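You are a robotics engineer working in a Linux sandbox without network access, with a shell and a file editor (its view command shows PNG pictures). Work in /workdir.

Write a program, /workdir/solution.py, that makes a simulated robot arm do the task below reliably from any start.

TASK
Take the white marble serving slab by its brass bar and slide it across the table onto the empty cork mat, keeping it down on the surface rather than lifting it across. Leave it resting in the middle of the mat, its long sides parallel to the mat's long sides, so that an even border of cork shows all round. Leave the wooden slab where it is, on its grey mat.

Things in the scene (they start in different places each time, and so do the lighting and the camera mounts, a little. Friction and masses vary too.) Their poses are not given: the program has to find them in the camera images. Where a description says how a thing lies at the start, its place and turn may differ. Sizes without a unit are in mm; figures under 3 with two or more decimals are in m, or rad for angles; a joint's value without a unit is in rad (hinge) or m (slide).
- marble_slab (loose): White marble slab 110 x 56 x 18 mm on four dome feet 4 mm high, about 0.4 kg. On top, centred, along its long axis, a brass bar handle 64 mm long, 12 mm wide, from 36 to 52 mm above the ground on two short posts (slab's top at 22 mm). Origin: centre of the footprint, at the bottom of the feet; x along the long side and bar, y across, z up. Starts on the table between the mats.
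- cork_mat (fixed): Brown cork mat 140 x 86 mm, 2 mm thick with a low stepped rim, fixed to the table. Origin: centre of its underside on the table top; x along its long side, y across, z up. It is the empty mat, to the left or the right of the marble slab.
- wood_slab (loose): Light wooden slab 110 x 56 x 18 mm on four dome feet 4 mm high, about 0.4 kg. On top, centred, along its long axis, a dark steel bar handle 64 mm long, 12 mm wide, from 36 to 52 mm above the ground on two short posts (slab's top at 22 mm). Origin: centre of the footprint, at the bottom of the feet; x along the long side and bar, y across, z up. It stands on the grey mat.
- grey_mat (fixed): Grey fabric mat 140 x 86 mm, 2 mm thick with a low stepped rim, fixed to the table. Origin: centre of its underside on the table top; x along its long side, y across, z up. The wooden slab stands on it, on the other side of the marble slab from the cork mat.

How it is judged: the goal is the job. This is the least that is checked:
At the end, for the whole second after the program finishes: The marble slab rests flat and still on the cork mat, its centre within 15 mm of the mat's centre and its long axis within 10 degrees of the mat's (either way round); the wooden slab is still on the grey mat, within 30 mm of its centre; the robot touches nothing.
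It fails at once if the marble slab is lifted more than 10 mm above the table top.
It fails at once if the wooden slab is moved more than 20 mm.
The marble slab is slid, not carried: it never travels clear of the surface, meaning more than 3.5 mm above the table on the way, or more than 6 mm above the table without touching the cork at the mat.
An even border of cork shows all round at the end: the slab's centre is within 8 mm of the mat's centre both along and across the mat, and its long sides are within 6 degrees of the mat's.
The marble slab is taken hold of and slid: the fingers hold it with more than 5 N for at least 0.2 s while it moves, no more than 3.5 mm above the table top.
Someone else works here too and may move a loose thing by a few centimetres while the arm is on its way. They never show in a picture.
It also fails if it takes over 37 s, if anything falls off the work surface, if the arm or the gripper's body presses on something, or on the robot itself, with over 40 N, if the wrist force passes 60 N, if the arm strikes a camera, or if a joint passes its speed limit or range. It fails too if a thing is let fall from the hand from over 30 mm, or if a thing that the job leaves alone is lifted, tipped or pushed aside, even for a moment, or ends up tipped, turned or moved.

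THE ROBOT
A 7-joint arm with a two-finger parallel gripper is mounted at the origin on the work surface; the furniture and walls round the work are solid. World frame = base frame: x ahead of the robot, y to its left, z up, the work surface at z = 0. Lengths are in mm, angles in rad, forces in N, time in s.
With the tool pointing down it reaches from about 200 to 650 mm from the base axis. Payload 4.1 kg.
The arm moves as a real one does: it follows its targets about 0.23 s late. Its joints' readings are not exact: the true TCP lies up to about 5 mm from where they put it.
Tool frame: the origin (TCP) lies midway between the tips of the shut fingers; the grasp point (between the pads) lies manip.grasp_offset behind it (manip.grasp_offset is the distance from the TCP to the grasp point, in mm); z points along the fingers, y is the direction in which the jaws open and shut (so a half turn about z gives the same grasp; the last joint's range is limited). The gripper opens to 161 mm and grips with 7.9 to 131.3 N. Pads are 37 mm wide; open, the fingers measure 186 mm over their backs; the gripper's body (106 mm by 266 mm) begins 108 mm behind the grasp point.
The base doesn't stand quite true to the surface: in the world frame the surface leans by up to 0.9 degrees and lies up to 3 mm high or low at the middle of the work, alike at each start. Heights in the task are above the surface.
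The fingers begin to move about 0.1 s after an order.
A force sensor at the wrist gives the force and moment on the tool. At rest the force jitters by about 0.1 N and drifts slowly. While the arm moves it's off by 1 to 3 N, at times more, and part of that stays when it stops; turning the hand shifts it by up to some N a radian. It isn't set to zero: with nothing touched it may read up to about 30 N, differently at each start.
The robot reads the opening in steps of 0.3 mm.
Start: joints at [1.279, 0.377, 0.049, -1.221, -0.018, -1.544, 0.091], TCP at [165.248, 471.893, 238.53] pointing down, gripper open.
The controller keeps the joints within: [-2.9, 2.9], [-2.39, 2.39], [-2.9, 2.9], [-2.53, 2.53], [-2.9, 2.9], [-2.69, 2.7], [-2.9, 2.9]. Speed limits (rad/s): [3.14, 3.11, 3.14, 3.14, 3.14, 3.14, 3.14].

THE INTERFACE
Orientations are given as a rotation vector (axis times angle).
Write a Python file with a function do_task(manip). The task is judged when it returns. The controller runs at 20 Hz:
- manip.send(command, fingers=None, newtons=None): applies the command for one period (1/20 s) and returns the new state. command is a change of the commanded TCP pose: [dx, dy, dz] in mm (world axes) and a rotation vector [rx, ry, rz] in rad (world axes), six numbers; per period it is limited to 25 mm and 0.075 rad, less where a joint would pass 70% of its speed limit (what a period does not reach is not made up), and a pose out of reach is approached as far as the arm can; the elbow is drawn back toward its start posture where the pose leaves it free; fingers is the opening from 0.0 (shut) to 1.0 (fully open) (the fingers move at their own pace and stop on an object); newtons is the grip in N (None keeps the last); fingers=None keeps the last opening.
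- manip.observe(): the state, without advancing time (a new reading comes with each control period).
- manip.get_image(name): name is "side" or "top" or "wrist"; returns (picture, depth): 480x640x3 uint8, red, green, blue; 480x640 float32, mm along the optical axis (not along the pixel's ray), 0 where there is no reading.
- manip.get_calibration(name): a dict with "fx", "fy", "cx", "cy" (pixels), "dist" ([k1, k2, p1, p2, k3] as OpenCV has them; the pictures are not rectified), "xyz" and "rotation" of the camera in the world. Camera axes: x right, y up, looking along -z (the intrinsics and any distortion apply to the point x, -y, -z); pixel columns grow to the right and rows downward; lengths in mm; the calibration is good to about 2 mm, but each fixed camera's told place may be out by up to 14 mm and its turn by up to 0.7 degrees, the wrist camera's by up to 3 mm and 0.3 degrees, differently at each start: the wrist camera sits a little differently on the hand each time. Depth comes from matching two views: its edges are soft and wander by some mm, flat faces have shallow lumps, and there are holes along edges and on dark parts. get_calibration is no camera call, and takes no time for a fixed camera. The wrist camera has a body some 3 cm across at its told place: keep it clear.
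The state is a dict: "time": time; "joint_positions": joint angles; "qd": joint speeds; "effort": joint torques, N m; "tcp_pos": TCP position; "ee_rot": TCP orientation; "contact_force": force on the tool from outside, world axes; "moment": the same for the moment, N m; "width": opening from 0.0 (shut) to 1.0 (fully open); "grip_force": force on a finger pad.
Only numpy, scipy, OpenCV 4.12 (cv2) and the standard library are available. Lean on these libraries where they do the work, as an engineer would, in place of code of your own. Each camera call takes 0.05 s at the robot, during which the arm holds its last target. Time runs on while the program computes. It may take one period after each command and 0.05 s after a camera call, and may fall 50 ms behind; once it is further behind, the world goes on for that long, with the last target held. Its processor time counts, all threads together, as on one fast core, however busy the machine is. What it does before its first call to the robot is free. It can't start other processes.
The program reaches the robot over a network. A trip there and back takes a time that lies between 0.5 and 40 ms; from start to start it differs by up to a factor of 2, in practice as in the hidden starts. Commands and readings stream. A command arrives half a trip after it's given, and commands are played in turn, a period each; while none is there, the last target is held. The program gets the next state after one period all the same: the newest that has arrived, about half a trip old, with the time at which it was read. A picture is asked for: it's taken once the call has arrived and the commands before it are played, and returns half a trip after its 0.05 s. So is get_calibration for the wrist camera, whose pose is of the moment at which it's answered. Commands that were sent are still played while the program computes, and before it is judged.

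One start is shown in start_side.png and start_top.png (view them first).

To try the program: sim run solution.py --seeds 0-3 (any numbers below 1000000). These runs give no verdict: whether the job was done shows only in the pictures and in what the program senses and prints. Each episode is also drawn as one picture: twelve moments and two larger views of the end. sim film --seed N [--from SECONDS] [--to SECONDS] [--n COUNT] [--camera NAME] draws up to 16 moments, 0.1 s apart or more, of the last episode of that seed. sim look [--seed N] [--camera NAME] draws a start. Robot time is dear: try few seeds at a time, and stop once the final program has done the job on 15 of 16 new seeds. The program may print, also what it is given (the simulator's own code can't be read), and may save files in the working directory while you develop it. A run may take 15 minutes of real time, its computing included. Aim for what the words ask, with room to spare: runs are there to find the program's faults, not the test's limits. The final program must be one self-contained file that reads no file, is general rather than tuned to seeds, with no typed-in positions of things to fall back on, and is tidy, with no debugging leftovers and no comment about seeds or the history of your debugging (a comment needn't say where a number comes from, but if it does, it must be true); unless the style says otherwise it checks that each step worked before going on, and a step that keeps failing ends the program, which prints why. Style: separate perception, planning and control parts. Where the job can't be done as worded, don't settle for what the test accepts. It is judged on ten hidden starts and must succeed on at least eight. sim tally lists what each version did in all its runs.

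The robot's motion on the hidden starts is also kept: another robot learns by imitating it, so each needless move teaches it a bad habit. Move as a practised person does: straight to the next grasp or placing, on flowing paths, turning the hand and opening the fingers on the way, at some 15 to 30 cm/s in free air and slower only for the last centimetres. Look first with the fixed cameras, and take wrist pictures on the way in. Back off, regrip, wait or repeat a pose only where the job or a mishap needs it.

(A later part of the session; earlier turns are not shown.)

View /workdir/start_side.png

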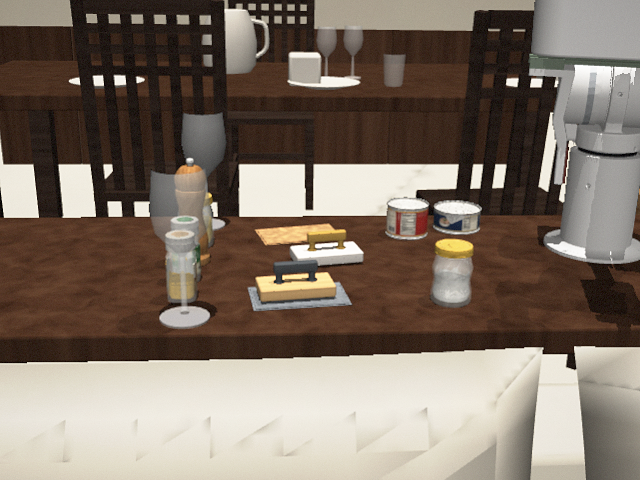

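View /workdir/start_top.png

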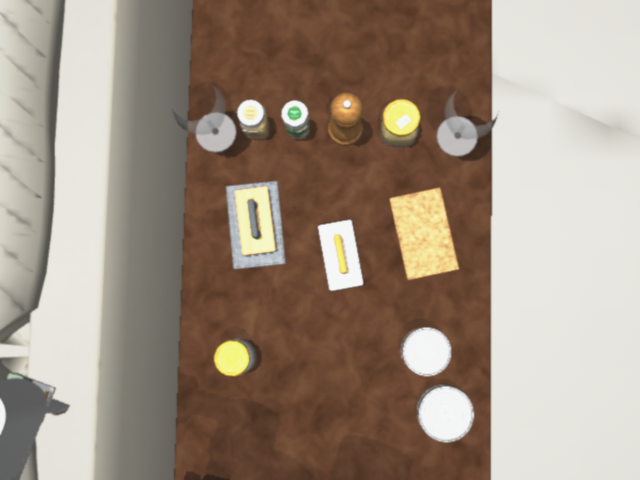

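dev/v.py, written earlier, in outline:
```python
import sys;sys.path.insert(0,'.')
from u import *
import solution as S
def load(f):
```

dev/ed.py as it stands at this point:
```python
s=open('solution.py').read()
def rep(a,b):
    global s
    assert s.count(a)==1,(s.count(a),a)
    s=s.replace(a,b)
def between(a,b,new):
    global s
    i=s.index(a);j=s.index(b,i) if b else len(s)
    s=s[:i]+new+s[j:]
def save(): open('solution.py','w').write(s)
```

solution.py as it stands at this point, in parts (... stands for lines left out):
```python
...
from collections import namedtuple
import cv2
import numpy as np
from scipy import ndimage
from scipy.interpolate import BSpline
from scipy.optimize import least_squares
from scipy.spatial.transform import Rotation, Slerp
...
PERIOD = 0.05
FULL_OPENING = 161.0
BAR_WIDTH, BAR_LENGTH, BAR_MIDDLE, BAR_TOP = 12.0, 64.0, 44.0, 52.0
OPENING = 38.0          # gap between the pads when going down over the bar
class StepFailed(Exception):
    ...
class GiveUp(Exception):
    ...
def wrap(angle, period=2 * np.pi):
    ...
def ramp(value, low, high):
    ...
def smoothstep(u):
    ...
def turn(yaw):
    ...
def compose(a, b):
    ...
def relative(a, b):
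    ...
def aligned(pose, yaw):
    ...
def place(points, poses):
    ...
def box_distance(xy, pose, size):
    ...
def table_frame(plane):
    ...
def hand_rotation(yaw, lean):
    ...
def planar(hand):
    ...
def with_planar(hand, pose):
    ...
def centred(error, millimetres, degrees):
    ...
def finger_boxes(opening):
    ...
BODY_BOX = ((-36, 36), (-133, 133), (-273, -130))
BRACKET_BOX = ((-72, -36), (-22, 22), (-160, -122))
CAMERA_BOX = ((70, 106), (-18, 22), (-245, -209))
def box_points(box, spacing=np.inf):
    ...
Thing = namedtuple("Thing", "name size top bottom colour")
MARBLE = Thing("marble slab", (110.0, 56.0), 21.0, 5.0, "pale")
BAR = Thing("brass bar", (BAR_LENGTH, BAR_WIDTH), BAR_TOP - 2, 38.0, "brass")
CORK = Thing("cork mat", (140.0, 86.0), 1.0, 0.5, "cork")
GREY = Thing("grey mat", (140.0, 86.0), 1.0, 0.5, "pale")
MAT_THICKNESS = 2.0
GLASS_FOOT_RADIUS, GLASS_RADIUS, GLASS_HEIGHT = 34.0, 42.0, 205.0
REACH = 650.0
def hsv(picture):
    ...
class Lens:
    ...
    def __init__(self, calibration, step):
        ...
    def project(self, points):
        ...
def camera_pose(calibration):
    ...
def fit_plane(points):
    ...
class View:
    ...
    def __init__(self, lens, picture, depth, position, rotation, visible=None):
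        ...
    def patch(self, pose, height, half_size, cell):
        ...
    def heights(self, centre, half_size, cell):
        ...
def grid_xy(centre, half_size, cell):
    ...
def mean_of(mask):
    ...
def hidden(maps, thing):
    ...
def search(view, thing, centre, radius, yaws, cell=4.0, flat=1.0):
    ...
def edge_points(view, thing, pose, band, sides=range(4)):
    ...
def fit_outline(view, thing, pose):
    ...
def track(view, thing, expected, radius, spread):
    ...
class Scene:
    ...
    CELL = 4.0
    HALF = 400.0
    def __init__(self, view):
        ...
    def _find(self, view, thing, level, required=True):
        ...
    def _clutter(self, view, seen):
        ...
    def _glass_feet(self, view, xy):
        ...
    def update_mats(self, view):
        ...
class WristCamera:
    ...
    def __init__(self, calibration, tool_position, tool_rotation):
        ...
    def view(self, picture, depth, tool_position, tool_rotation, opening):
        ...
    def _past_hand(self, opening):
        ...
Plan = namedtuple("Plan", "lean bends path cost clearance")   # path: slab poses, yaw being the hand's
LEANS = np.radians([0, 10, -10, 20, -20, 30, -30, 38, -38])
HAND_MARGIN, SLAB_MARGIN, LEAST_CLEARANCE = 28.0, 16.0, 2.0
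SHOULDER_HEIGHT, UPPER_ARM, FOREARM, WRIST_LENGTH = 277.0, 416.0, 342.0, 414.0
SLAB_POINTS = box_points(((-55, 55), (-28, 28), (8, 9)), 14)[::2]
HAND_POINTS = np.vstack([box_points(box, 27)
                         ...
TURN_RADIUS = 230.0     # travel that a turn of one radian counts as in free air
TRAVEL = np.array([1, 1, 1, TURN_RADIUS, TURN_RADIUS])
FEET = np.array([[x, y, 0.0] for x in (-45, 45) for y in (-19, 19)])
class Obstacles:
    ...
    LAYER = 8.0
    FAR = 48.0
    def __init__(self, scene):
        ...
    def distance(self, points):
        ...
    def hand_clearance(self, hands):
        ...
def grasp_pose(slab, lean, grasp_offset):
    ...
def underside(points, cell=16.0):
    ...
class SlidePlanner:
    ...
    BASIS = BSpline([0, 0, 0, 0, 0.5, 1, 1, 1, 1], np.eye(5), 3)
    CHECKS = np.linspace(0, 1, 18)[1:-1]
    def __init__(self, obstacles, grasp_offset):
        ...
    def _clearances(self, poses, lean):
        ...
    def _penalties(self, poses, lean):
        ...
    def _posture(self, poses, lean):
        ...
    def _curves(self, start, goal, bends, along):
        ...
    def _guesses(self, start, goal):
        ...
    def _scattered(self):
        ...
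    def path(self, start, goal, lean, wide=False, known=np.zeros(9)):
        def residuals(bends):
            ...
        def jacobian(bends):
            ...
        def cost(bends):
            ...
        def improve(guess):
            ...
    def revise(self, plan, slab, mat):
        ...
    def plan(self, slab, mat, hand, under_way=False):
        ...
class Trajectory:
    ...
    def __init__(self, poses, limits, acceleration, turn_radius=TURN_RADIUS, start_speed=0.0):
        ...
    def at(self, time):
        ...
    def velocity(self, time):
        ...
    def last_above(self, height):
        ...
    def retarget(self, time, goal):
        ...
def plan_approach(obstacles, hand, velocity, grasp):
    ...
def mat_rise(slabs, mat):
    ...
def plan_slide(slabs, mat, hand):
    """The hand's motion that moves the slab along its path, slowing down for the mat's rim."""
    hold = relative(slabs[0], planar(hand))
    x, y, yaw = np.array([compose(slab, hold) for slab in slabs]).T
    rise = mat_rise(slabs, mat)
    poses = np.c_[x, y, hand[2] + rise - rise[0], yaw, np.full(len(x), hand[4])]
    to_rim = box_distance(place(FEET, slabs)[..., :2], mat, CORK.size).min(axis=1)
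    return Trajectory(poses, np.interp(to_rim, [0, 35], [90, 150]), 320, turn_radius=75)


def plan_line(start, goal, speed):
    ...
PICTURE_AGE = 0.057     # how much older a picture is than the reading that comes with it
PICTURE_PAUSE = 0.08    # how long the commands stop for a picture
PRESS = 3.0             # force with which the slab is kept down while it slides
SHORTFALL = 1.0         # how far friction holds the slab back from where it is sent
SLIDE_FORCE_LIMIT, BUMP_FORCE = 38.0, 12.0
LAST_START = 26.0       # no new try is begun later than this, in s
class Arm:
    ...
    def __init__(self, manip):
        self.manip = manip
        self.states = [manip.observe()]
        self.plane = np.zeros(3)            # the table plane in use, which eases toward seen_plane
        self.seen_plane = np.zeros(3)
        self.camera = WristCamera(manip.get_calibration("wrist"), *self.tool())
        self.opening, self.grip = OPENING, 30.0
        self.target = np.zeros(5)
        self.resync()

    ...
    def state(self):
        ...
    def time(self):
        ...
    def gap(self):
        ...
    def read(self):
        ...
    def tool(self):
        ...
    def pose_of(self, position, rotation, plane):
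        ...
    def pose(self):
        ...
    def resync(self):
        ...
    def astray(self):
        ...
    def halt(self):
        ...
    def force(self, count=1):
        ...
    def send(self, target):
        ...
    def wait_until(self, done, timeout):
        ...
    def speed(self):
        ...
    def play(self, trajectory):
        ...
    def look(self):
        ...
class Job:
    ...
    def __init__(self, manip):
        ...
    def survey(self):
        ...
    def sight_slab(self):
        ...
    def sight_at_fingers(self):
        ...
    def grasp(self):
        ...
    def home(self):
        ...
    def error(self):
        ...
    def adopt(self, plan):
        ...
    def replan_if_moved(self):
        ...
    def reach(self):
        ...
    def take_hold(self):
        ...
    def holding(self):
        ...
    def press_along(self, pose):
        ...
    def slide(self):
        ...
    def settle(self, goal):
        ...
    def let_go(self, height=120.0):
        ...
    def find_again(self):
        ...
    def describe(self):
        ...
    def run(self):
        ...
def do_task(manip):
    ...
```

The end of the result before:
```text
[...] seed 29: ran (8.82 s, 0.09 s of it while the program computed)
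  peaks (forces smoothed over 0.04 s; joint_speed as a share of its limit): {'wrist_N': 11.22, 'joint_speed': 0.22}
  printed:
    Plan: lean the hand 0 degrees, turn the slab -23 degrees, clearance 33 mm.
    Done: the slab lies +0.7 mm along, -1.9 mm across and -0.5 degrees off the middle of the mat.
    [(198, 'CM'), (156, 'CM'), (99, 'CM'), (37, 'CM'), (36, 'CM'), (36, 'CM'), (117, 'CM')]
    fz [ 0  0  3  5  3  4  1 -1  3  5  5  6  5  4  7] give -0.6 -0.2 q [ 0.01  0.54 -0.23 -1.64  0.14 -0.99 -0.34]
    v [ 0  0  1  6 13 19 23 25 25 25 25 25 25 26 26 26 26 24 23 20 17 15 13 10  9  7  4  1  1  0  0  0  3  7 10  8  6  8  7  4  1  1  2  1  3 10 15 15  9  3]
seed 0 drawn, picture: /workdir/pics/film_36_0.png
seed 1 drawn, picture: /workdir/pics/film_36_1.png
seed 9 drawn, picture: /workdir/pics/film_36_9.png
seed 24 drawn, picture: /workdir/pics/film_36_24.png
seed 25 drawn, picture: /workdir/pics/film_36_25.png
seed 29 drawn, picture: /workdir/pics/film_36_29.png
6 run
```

```bash
cd /workdir; ls -t dev/run_* | head -6; cat > dev/r.py <<'E'
from v import *
import os
for f in sorted(glob.glob('dev/run_*'),key=os.path.getmtime)[-6:]:
    V,L=load(f)
    v,h=V[3]; s=S.track(v,S.MARBLE,S.planar(h),10,0);hold=S.relative(S.planar(h),s);hold[1:]=0
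    v,h=V[-1];c=None
    for x in np.arange(-100,101,100):
        p,sc=S.search(v,S.CORK,h[:2],200,np.arange(0,3.14,.1));c=S.fit_outline(v,S.CORK,p)
    sl=np.array([S.compose(S.planar(r[11:16]),hold) for r in L])
    D=S.box_distance(S.place(S.FEET,sl)[...,:2],c,S.CORK.size)
    print(f,'mat',c)
    for r,d in zip(L,D):
        if d.min()<14 and d.max()>-12 and (np.abs(d)<14).any(): print(r[:3].round(1),'give',r[3].round(2),'z',r[13].round(2),'ff',r[18].round(2),d.round(1))
E
python3 dev/r.py | awk '/mat/{n=0} {n++; if(n<26) print}'; sim film --seed 9 --from 4.5 --to 6.6 --n 4 --camera wrist
```

```text
dev/run_3688.pkl
dev/run_3749.pkl
dev/run_4722.pkl
dev/run_4074.pkl
dev/run_3703.pkl
dev/run_4166.pkl
picture: /workdir/pics/part_3_9.png
Traceback (most recent call last):
  File "/workdir/dev/r.py", line 10, in <module>
    D=S.box_distance(S.place(S.FEET,sl)[...,:2],c,S.CORK.size)
  File "/workdir/solution.py", line 79, in box_distance
    beyond = np.abs((xy - pose[:2]) @ turn(pose[2])) - np.asarray(size) / 2
                          ~~~~^^^^
TypeError: 'NoneType' object is not subscriptable
```

```bash
cd /workdir; python3 - <<'E'
s=open('dev/r.py').read()
s=s.replace("v,h=V[-1];c=None","c=None").replace("for x in np.arange(-100,101,100):","for v,h in V[2::-1]:\n        if c is not None: break").replace("h[:2],200","h[:2],280")
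open('dev/r.py','w').write(s)
E
python3 dev/r.py | awk '/mat/{n=0} {n++; if(n<24) print}'
```

View /workdir/pics/part_3_9.png

```text
dev/run_4166.pkl mat [568.67 -74.63   0.22]
[-1.2  4.7  3.7] give 0.78 z 37.36 ff 39.13 [30.3 67.5 12.7 50. ]
[-1.   4.4  2.6] give 0.79 z 37.38 ff 39.61 [24.5 61.8  7.9 45.3]
[-0.   2.6 -0.3] give 0.78 z 37.43 ff 39.61 [18.9 56.3  3.4 40.8]
[ 0.1  1.4 -1.6] give 0.73 z 37.51 ff 39.61 [13.4 50.9 -1.1 36.4]
[-3.8  5.8  3.1] give 0.66 z 37.66 ff 39.61 [ 8.3 45.9 -5.1 32.4]
[-6.2  9.6  7.7] give 0.67 z 37.94 ff 39.61 [ 4.6 42.2 -7.9 29.8]
[-2.3  5.4 -0. ] give 0.74 z 38.52 ff 39.61 [  0.2  37.9 -11.2  26.5]
[ 0.1  0.9 -1.3] give 0.69 z 38.99 ff 39.61 [ -5.5  32.2 -16.   21.7]
[ 0.2 -0.  -2.2] give 0.61 z 39.13 ff 39.61 [-18.9  16.3 -29.4   8.4]
[-0.   0.4 -2.3] give 0.53 z 39.12 ff 39.61 [-19.2  12.4 -31.1   5.1]
[-0.8  1.5 -2.3] give 0.45 z 39.09 ff 39.61 [-19.6   9.3 -30.6   2.7]
[-1.   2.3 -2.1] give 0.37 z 39.09 ff 39.61 [-20.2   5.9 -30.    0.3]
[-1.2  2.8 -0.6] give 0.29 z 39.13 ff 39.61 [-20.9   1.8 -29.2  -2.9]
[ 0.2  2.9 -0.4] give 0.24 z 39.21 ff 39.61 [-21.6  -2.9 -28.5  -6.8]
[ 0.3  1.4 -1.1] give 0.19 z 39.21 ff 39.61 [-22.2  -7.8 -27.9 -10.9]
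dev/run_3703.pkl mat [ 419.87 -107.3     0.  ]
[-0.  -1.9 -0.4] give -0.4 z 33.5 ff 33.5 [24.5 61.9  8.5 45.9]
[-0.1 -1.9 -0.3] give -0.45 z 33.5 ff 33.5 [24.5 61.9  8.6 46. ]
[-0.4 -1.9  0.3] give -0.5 z 33.48 ff 33.5 [24.4 61.8  8.6 46. ]
[-1.  -1.   2.4] give -0.54 z 33.44 ff 33.5 [24.4 61.8  8.5 45.9]
[-3.3  0.8  6.5] give -0.55 z 33.38 ff 33.5 [24.2 61.6  8.5 45.9]
[-5.   4.2 12.2] give -0.49 z 33.31 ff 33.5 [23.8 61.2  8.4 45.8]
[-6.2  8.  18.1] give -0.36 z 33.23 ff 34.08 [23.2 60.6  8.2 45.7]
[-7.4 11.4 19.4] give -0.13 z 33.22 ff 34.77 [22.2 59.7  7.8 45.3]
[-6.2 11.9 15.3] give 0.12 z 33.25 ff 35.09 [20.2 57.8  6.7 44.2]
[-1.   6.6  0.8] give 0.3 z 33.4 ff 34.96 [16.6 54.2  3.9 41.6]
[ 0.3  0.9 -4.7] give 0.27 z 33.67 ff 35.5 [11.  48.7 -0.7 37. ]
[ 0.2  2.4 -0.8] give 0.15 z 33.96 ff 35.5 [ 5.4 43.2 -5.3 32.4]
[-1.5  5.8  3.2] give 0.1 z 34.34 ff 35.5 [ 1.6 39.3 -8.3 29.5]
[-1.4  5.7  0.8] give 0.1 z 34.72 ff 35.5 [ -2.6  35.2 -11.4  26.4]
[-0.8  4.9  1.6] give 0.07 z 35.03 ff 35.5 [ -7.6  30.3 -10.8  22.4]
[-0.6  3.2 -0.6] give 0.04 z 35.23 ff 35.5 [-12.6  25.2 -10.2  18.4]
[ 0.4  1.6 -1.3] give -0.02 z 35.31 ff 35.5 [-26.2  11.7  -9.7   7.3]
[ 0.2  0.7 -1.3] give -0.09 z 35.32 ff 35.5 [-30.3   7.6  -9.9   3.9]
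[ 0.4  2.9 -0. ] give -0.15 z 35.24 ff 35.5 [-33.9   4.  -10.2   1. ]
[ 2.2  4.  -0.6] give -0.2 z 35.26 ff 35.5 [-37.7   0.3 -10.6  -2.2]
[2.  3.4 0.1] give -0.25 z 35.36 ff 35.5 [-38.1  -4.  -11.9  -5.9]
[ 1.2  2.4 -0.1] give -0.3 z 35.37 ff 35.5 [-36.1  -8.5 -13.9 -10.1]
dev/run_4074.pkl mat [402.09 196.99   2.9 ]
[ 4.4 -2.1  0.6] give -0.37 z 33.4 ff 33.5 [35.3 12.1 50.3 13.5]
[ 4.3 -2.4  0.9] give -0.4 z 33.38 ff 33.53 [30.8  9.9 48.9 12.6]
[ 4.5 -1.8  1.2] give -0.43 z 33.37 ff 33.88 [26.6  7.7 47.4 11.6]
[ 4.5 -2.3  0.8] give -0.46 z 33.36 ff 34.3 [23.   5.5 45.8 10.8]
[ 5.2 -2.6  1.1] give -0.5 z 33.4 ff 34.74 [20.4  3.3 44.3 10. ]
[ 5.7 -4.4  1. ] give -0.52 z 33.55 ff 35.18 [19.3  1.5 43.   9.4]
[ 5.2 -5.4  1.4] give -0.55 z 33.78 ff 35.5 [19.2 -0.1 41.6  8.8]
[ 5.6 -6.7  1.8] give -0.58 z 34.06 ff 35.5 [18.9 -1.9 40.1  8.2]
[ 6.7 -6.3  2.7] give -0.6 z 34.37 ff 35.5 [18.1 -4.  38.4  7.5]
[ 5.2 -4.6  0.7] give -0.6 z 34.59 ff 35.5 [16.9 -6.7 36.3  6.5]
[ 4.2 -3.2 -0.4] give -0.63 z 34.63 ff 35.5 [15.3 -9.6 33.8  5. ]
[ 4.1 -2.8  0.2] give -0.69 z 34.62 ff 35.5 [ 13.8 -12.3  31.3   3.7]
[ 3.8 -3.1 -0.4] give -0.73 z 34.62 ff 35.5 [ 12.4 -15.   28.8   2.4]
[ 3.8 -3.1 -0.1] give -0.78 z 34.61 ff 35.5 [ 10.9 -17.6  26.5   1.3]
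[ 3.9 -3.6  0.3] give -0.83 z 34.6 ff 35.5 [  9.4 -20.1  24.1   0.2]
[ 3.8 -3.3  0.2] give -0.87 z 34.59 ff 35.5 [  7.9 -22.7  21.6  -0.9]
[ 4.2 -3.3  0.3] give -0.91 z 34.62 ff 35.5 [  6.2 -25.4  19.2  -1.9]
[ 5.3 -3.4  1. ] give -0.95 z 34.68 ff 35.5 [  4.3 -28.2  16.9  -2.8]
[ 5.7 -3.5  1.8] give -0.98 z 34.75 ff 35.5 [  2.3 -31.1  14.4  -3.8]
[ 5. -3.  2.] give -0.99 z 34.91 ff 35.5 [ -3.9 -39.3   6.3  -7.5]
[ 5.1 -2.5  2.3] give -1.01 z 34.89 ff 35.5 [ -5.5 -41.3   3.9  -8.8]
[ 5.5 -2.7  2.5] give -1.02 z 34.88 ff 35.5 [ -7.1 -42.7   1.8  -9.8]
dev/run_4722.pkl mat [511.75 226.69   3.08]
[ 1.3 -5.1  4. ] give -0.65 z 33.31 ff 35.38 [49.5 11.6 53.9 15.9]
[ 1.4 -5.2  3.5] give -0.64 z 33.32 ff 35.5 [44.6  6.7 48.7 10.7]
[ 1.8 -5.7  4.6] give -0.63 z 33.37 ff 35.5 [40.   2.1 43.8  5.8]
[  2.9 -11.1   7.6] give -0.61 z 33.77 ff 35.5 [37.2 -0.8 40.7  2.7]
[  1.7 -11.9   9.8] give -0.54 z 34.36 ff 35.5 [34.6 -3.4 37.9 -0. ]
[  2.4 -10.4   7.8] give -0.44 z 34.82 ff 35.5 [30.9 -7.1 34.1 -3.9]
[ 2.4 -7.1  5.4] give -0.36 z 34.96 ff 35.5 [ 25.8 -12.2  28.8  -8.1]
[ 0.4 -2.5  1.4] give -0.38 z 35.08 ff 35.5 [  9.9 -28.1  12.1 -13.7]
[ 0.5 -2.3  1.2] give -0.41 z 35.07 ff 35.5 [  6.1 -31.8   8.1 -15. ]
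[ 0.7 -3.4  1.6] give -0.43 z 35.12 ff 35.5 [  3.5 -34.1   5.4 -15.9]
[ 1.2 -4.3  1.7] give -0.45 z 35.2 ff 35.5 [  1.  -33.4   2.8 -16.6]
[ 1.6 -4.3  2.3] give -0.47 z 35.22 ff 35.5 [ -2.3 -32.5  -0.5 -17.6]
[ 0.6 -4.   2.9] give -0.49 z 35.2 ff 35.5 [ -6.  -31.4  -4.3 -18.6]
[ 1.4 -3.5  3.3] give -0.49 z 35.19 ff 35.5 [ -9.7 -30.4  -8.  -19.6]
[ 0.4 -3.4  3.4] give -0.48 z 35.18 ff 35.5 [-12.9 -29.4 -11.3 -20.6]
dev/run_3749.pkl mat [ 458.15 -107.5     0.07]
[-0.5  0.3 -0.4] give -0.35 z 33.41 ff 33.5 [-0.3 34.5 36.1 70.8]
[-0.5  0.5 -0.6] give -0.4 z 33.41 ff 33.5 [-0.3 34.5 36.1 70.8]
[-0.6  1.   0.2] give -0.45 z 33.39 ff 33.53 [-0.3 34.5 36.  70.8]
[-0.9  1.8  1.5] give -0.49 z 33.36 ff 33.86 [-0.3 34.5 35.9 70.7]
[-1.5  3.3  2.9] give -0.52 z 33.34 ff 34.35 [-0.4 34.5 35.6 70.4]
[-0.3  7.5  6.2] give -0.52 z 33.31 ff 34.94 [-0.6 34.4 34.9 69.9]
[-1.   8.5  5. ] give -0.47 z 33.33 ff 35.48 [-1.2 33.9 33.7 68.7]
[-0.4  7.5  1.8] give -0.44 z 33.53 ff 35.5 [-2.6 32.6 31.3 66.5]
[-0.4  9.3  2.8] give -0.46 z 33.86 ff 35.5 [-4.2 31.2 28.6 64. ]
[-0.2 10.8  5. ] give -0.46 z 34.27 ff 35.5 [-5.9 29.7 25.5 61.1]
[0.2 9.4 4.2] give -0.43 z 34.68 ff 35.5 [-8.6 27.3 21.3 57.2]
[0.3 5.2 1.3] give -0.41 z 34.95 ff 35.5 [-12.4  23.7  15.9  52. ]
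[0.9 4.2 0.5] give -0.44 z 35.07 ff 35.5 [-16.5  19.8  10.   46.3]
[ 0.4  2.7 -0.3] give -0.48 z 35.09 ff 35.5 [-20.6  16.    4.1  40.7]
[-0.   2.9 -1.1] give -0.53 z 35.07 ff 35.5 [-24.3  12.4  -1.5  35.2]
[-1.1  4.9  2.1] give -0.59 z 35.06 ff 35.5 [-27.6   9.3  -6.8  30.2]
[0.2 5.3 3.1] give -0.59 z 35.06 ff 35.5 [-28.6   1.6 -20.   17.4]
[-0.1  7.2  5. ] give -0.59 z 35.06 ff 35.5 [-28.2  -0.7 -22.9  13.6]
[-0.3  7.2  4.7] give -0.56 z 35.09 ff 35.5 [-27.9  -2.6 -23.   10.1]
[-0.2  7.   4.8] give -0.53 z 35.1 ff 35.5 [-27.5  -5.1 -23.1   5.9]
[-0.4  7.2  4.7] give -0.5 z 35.1 ff 35.5 [-27.2  -8.2 -23.3   1. ]
[-0.1  7.1  5.4] give -0.48 z 35.1 ff 35.5 [-26.8 -11.3 -23.5  -4. ]
dev/run_3688.pkl mat [539.75   0.71   0.14]
[-1.2  0.7  3.4] give -0.32 z 35.5 ff 35.41 [84.  52.5 48.7 13.7]
[-1.5  1.1  4.3] give -0.32 z 35.48 ff 35.41 [84.  52.5 48.7 13.7]
[-1.8  1.4  5.9] give -0.3 z 35.45 ff 35.41 [84.  52.5 48.6 13.7]
[-3.3  2.3  9.1] give -0.25 z 35.39 ff 35.41 [84.  52.6 48.5 13.6]
[-4.6  3.4 13.6] give -0.16 z 35.31 ff 35.41 [84.  52.6 48.2 13.3]
[-6.4  4.3 18.4] give -0.0 z 35.21 ff 35.41 [84.1 52.8 47.7 13. ]
[-9.9  5.  25.2] give 0.23 z 35.12 ff 35.82 [84.2 53.1 47.  12.4]
[-15.4   6.1  32.2] give 0.53 z 35.06 ff 36.64 [84.4 53.4 45.8 11.5]
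[-21.7   7.7  38.6] give 0.83 z 35.01 ff 37.39 [84.4 53.6 44.2 10.2]
[-0.2 -0.9  2.2] give -0.34 z 35.55 ff 35.41 [81.7 50.4 44.8 10.2]
[-0.5 -0.7  2.5] give -0.35 z 35.55 ff 35.41 [81.8 50.4 44.8 10.2]
[-0.8  0.5  3.5] give -0.36 z 35.53 ff 35.41 [81.8 50.4 44.8 10.2]
[-1.1  2.   5.4] give -0.35 z 35.5 ff 35.41 [81.8 50.4 44.8 10.1]
[-2.   3.1  9.9] give -0.31 z 35.43 ff 35.41 [81.9 50.6 44.5 10. ]
[-5.2  4.2 17.2] give -0.21 z 35.32 ff 35.6 [82.  50.8 44.1  9.7]
[-11.2   5.5  26.7] give 0.0 z 35.2 ff 36.42 [82.2 51.  43.3  9.1]
[-16.6   5.9  35.5] give 0.3 z 35.09 ff 37.24 [82.2 51.3 42.1  8.1]
```

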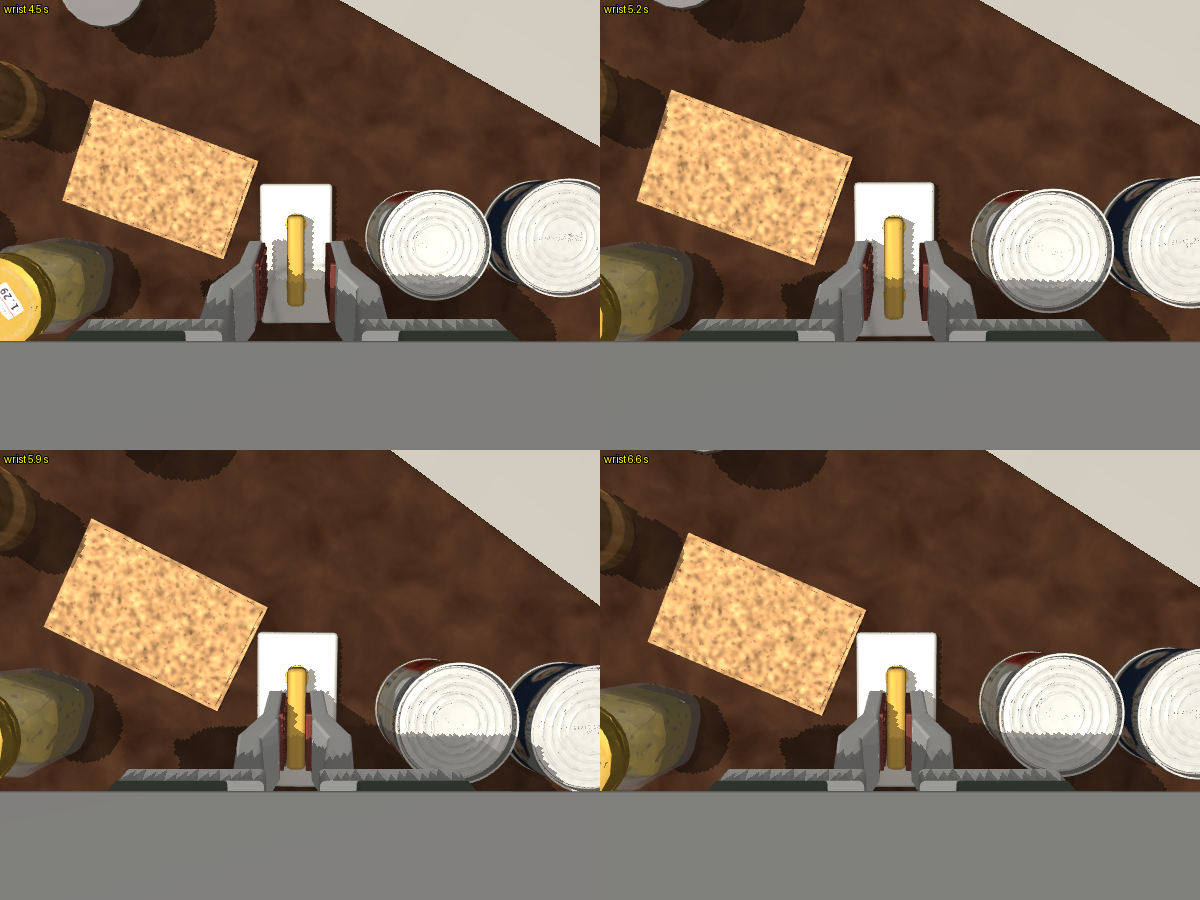

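```bash
cd /workdir; cat > dev/e7.py <<'E'
from ed import *
rep('''    poses = np.c_[x, y, hand[2] + rise - rise[0], yaw''','''    # Friction on a slab pushed away from the base bends the arm down and would wedge it: ease the hand up.
    steps = np.gradient(np.c_[x, y], axis=0)
    outward = (steps[:, 0] * x + steps[:, 1] * y) / (np.hypot(x, y) * np.linalg.norm(steps, axis=1) + 1e-6)
    ease = WEDGE_RELIEF * np.maximum(outward, 0)
    poses = np.c_[x, y, hand[2] + rise - rise[0] + ease, yaw''')
rep("FEET = ","WEDGE_RELIEF = 1.2\nFEET = ")
save()
E
python3 dev/e7.py
cat >> dev/dbg_tail.py <<'E'
    if VERBOSE:
        for r in LOG[:48]: print(r[:4].round(1),r[11:14].round(2),r[18].round(2))
E
(cat solution.py; echo VERBOSE=1; cat dev/dbg_tail.py) > dbg.py; sim run dbg.py --seeds 28;  sed -i 's/OPENING, 30.0/OPENING, 12.0/' dbg.py; sim run dbg.py --seeds 28
```

```text
seed 28: ran (9.76 s, 0.12 s of it while the program computed)
  peaks (forces smoothed over 0.04 s; joint_speed as a share of its limit): {'wrist_N': 15.77, 'joint_speed': 0.17}
  printed:
    Plan: lean the hand -10 degrees, turn the slab -7 degrees, clearance 21 mm.
    Done: the slab lies +1.0 mm along, +0.3 mm across and +0.4 degrees off the middle of the mat.
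    [(204, 'CM'), (164, 'CM'), (99, 'CM'), (38, 'CM'), (37, 'CM'), (37, 'CM'), (118, 'CM')]
    fz [ 0 -2 -2 -4 -4 -4 -5 -3  9  0 -3 -3 -2 -2  0  2  6 12  6  7  9  6  3  1] give -2.6 -0.4 q [ 0.44  0.62 -0.15 -1.5  -0.01 -0.87  0.55]
    v [ 0  0  0  3  8 13 17 19 19 20 20 21 21 22 23 23 22 24 23 19 15 14 11  9  8  6  3  1  0  0  0  1  6  8  8  8 10  9  9  9  9  7  8  7  4  1  0  0  1  0  2  7 15 16 11  4]
    [-0.5 -0.  -0.3 -0.4] [421.64  85.4   35.13] 36.61
    [-0.2 -0.2 -0.8 -0.4] [421.64  85.4   35.16] 36.61
    [-1.3 -0.6 -1.7 -0.5] [421.67  85.43  35.2 ] 36.61
    [-0.7 -0.  -2.4 -0.6] [421.87  85.52  35.26] 36.61
    [-1.9 -0.2 -2.1 -0.6] [421.93  85.52  35.2 ] 36.61
    [-1.4 -0.3 -4.2 -0.7] [422.48  85.7   35.4 ] 36.61
    [-0.9  0.1 -4.1 -0.8] [424.14  86.18  35.74] 36.61
    [-0.9  0.1 -4.1 -0.9] [426.6   86.8   36.03] 36.61
    [-1.3 -0.1 -4.3 -1. ] [429.64  87.51  36.19] 36.61
    [-1.5  0.1 -4.5 -1.2] [433.21  88.28  36.19] 36.68
    [-0.4 -0.  -4.1 -1.3] [437.21  89.11  36.09] 37.34
    [-0.5  0.1 -4.  -1.4] [441.44  89.96  35.93] 38.07
    [-0.5 -0.1 -4.8 -1.5] [445.71  90.83  35.77] 38.61
    [-0.5 -0.  -4.9 -1.6] [449.95  91.71  35.75] 38.61
    [-1.   0.3 -3.2 -1.7] [454.21  92.59  35.9 ] 38.61
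    [-7.4 -0.3  5.4 -1.8] [457.76  93.31  36.06] 38.61
    [-10.2  -1.2   8.7  -1.8] [461.    93.84  36.23] 38.61
    [-7.  -1.8  3.5 -1.7] [465.27  94.6   36.45] 38.61
    [-3.6 -0.5 -0.4 -1.7] [470.37  95.72  36.66] 38.61
    [-0.6 -0.2 -2.6 -1.7] [475.68  97.06  36.84] 38.61
    [ 0.1 -0.5 -3.2 -1.8] [480.67  98.38  36.94] 38.61
    [ 0.2  0.1 -3.6 -1.9] [485.18  99.52  36.94] 38.61
    [-1.   0.  -3.2 -2. ] [489.43 100.5   36.88] 38.61
    [-1.5 -0.2 -2.4 -2.1] [493.63 101.4   36.82] 38.61
    [-2.1 -0.4 -2.3 -2.2] [497.91 102.3   36.79] 38.61
    [-1.5 -0.1 -2.3 -2.3] [502.26 103.24  36.76] 38.61
    [-1.6 -0.  -2.  -2.3] [506.64 104.2   36.72] 38.61
    [-2.6 -0.4 -1.4 -2.4] [511.01 105.16  36.67] 38.61
    [-3.2 -0.6 -0.1 -2.5] [515.33 106.08  36.63] 38.61
    [-3.9 -1.1  1.  -2.5] [519.62 106.98  36.59] 38.61
    [-4.4 -0.8  1.5 -2.6] [523.95 107.9   36.55] 38.61
    [-4.5 -0.6  2.2 -2.6] [528.32 108.84  36.5 ] 38.61
    [-5.6 -0.7  6.2 -2.6] [541.11 111.61  36.33] 38.61
    [-7.5 -0.6  8.7 -2.5] [544.17 112.2   36.22] 38.61
    [-11.6  -1.   11.7  -2.4] [546.5  112.61  36.28] 38.61
    [-11.1  -1.7   9.6  -2.3] [549.47 113.12  36.44] 38.61
    [-7.6 -1.9  6.1 -2.2] [553.7  113.94  36.54] 38.61
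    [-6.  -1.   5.5 -2.1] [558.35 114.9   36.56] 38.61
    [-6.9 -0.5  7.3 -2.1] [562.43 115.66  36.52] 38.61
    [-7.6 -0.3  9.2 -2. ] [565.69 116.15  36.47] 38.61
    [-7.8 -0.6  9.1 -2. ] [568.31 116.5   36.46] 38.61
    [-6.5 -0.9  7.2 -1.9] [570.54 116.81  36.48] 38.61
    [-5.2 -0.7  5.6 -1.8] [572.36 117.1   36.52] 38.61
    [-4.6 -0.8  4.6 -1.8] [573.69 117.34  36.55] 38.61
    [-4.  -0.8  3.  -1.7] [574.62 117.53  36.59] 38.61
    [-3.5 -0.8  2.  -1.7] [575.25 117.69  36.62] 38.61
    [-3.2 -0.7  1.3 -1.7] [575.65 117.81  36.65] 38.61
    [-3.3 -0.8  2.1 -1.8] [575.87 117.88  36.63] 38.61
seed 28 drawn, picture: /workdir/pics/film_37_28.png
1 run
seed 28: ran (9.76 s, 0.12 s of it while the program computed)
  peaks (forces smoothed over 0.04 s; joint_speed as a share of its limit): {'wrist_N': 16.88, 'joint_speed': 0.17}
  printed:
    Plan: lean the hand -10 degrees, turn the slab -7 degrees, clearance 21 mm.
    Done: the slab lies +1.0 mm along, +0.4 mm across and +0.4 degrees off the middle of the mat.
    [(204, 'CM'), (164, 'CM'), (99, 'CM'), (38, 'CM'), (37, 'CM'), (37, 'CM'), (118, 'CM')]
    fz [ 0 -2 -2 -4 -4 -4 -5 -3  6 -2 -3 -3 -2 -2  2  3  7 13  7  7  9  5  3  1] give -2.6 -0.4 q [ 0.44  0.62 -0.15 -1.5  -0.01 -0.87  0.55]
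    v [ 0  0  0  3  8 13 17 19 19 20 20 21 21 22 23 23 22 24 23 19 15 14 11  9  8  6  3  1  0  0  0  1  6  8  8  9 10  9  9  9  9  7  8  7  4  1  0  0  1  0  2  7 15 16 11  4]
    [-0.6  0.1 -0.1 -0.4] [421.66  85.48  35.15] 36.61
    [-0.3  0.1 -0.8 -0.4] [421.66  85.49  35.17] 36.61
    [-1.3 -0.3 -1.9 -0.5] [421.68  85.51  35.21] 36.61
    [-0.6  0.1 -2.7 -0.6] [421.88  85.58  35.26] 36.61
    [-1.9  0.1 -2.1 -0.6] [421.94  85.57  35.2 ] 36.61
    [-1.4 -0.3 -4.2 -0.7] [422.49  85.72  35.41] 36.61
    [-0.9  0.  -4.  -0.8] [424.13  86.14  35.75] 36.61
    [-0.9  0.1 -4.1 -0.9] [426.58  86.74  36.04] 36.61
    [-1.3 -0.1 -4.3 -1. ] [429.63  87.45  36.19] 36.61
    [-1.5  0.1 -4.5 -1.1] [433.2   88.24  36.2 ] 36.68
    [-0.4 -0.  -4.1 -1.3] [437.21  89.07  36.1 ] 37.34
    [-0.5  0.1 -4.  -1.4] [441.44  89.93  35.94] 38.07
    [-0.5 -0.1 -4.7 -1.5] [445.71  90.81  35.78] 38.61
    [-0.6 -0.  -4.8 -1.6] [449.95  91.7   35.76] 38.61
    [-0.9  0.3 -3.4 -1.7] [454.21  92.58  35.91] 38.61
    [-6.7 -0.3  4.3 -1.8] [457.84  93.32  36.08] 38.61
    [-8.2 -1.1  5.8 -1.8] [461.29  93.9   36.25] 38.61
    [-4.9 -1.5  1.1 -1.7] [465.73  94.75  36.49] 38.61
    [-2.2 -0.1 -1.9 -1.8] [470.87  95.94  36.71] 38.61
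    [ 0.1 -0.  -3.3 -1.8] [476.05  97.27  36.87] 38.61
    [ 0.2 -0.5 -3.4 -1.9] [480.79  98.5   36.92] 38.61
    [ 0.1  0.1 -3.7 -2. ] [485.14  99.54  36.87] 38.61
    [-1.1 -0.  -3.1 -2.1] [489.34 100.47  36.8 ] 38.61
    [-1.5 -0.2 -2.4 -2.2] [493.57 101.36  36.75] 38.61
    [-2.1 -0.4 -2.3 -2.3] [497.88 102.27  36.71] 38.61
    [-1.5 -0.1 -2.2 -2.4] [502.25 103.22  36.68] 38.61
    [-1.7 -0.  -1.9 -2.5] [506.63 104.19  36.63] 38.61
    [-3.1 -0.5 -0.6 -2.5] [510.97 105.13  36.58] 38.61
    [-4.4 -0.8  1.7 -2.6] [515.2  105.98  36.54] 38.61
    [-5.3 -1.3  2.9 -2.6] [519.41 106.82  36.51] 38.61
    [-5.6 -1.   3.3 -2.6] [523.75 107.74  36.48] 38.61
    [-5.4 -0.7  3.6 -2.6] [528.18 108.71  36.45] 38.61
    [-6.1 -0.8  6.7 -2.6] [540.88 111.45  36.31] 38.61
    [-7.1 -0.6  8.  -2.5] [544.04 112.08  36.2 ] 38.61
    [-12.2  -0.9  12.5  -2.4] [546.32 112.5   36.24] 38.61
    [-12.3  -1.8  11.2  -2.3] [549.15 112.97  36.41] 38.61
    [-8.  -2.   6.6 -2.2] [553.36 113.75  36.53] 38.61
    [-5.9 -1.   5.6 -2.1] [558.11 114.72  36.57] 38.61
    [-6.7 -0.5  7.2 -2.1] [562.27 115.49  36.53] 38.61
    [-7.5 -0.3  9.2 -2. ] [565.54 115.97  36.48] 38.61
    [-7.7 -0.5  9.2 -1.9] [568.15 116.31  36.47] 38.61
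    [-6.4 -0.9  7.1 -1.8] [570.37 116.61  36.5 ] 38.61
    [-5.1 -0.7  5.5 -1.8] [572.2  116.9   36.53] 38.61
    [-4.5 -0.8  4.4 -1.7] [573.53 117.14  36.57] 38.61
    [-3.9 -0.8  2.9 -1.7] [574.45 117.32  36.61] 38.61
    [-3.4 -0.9  1.8 -1.7] [575.1  117.49  36.64] 38.61
    [-3.1 -0.7  1.1 -1.7] [575.53 117.63  36.68] 38.61
    [-3.  -0.9  1.7 -1.8] [575.79 117.73  36.66] 38.61
seed 28 drawn, picture: /workdir/pics/film_38_28.png
1 run
```

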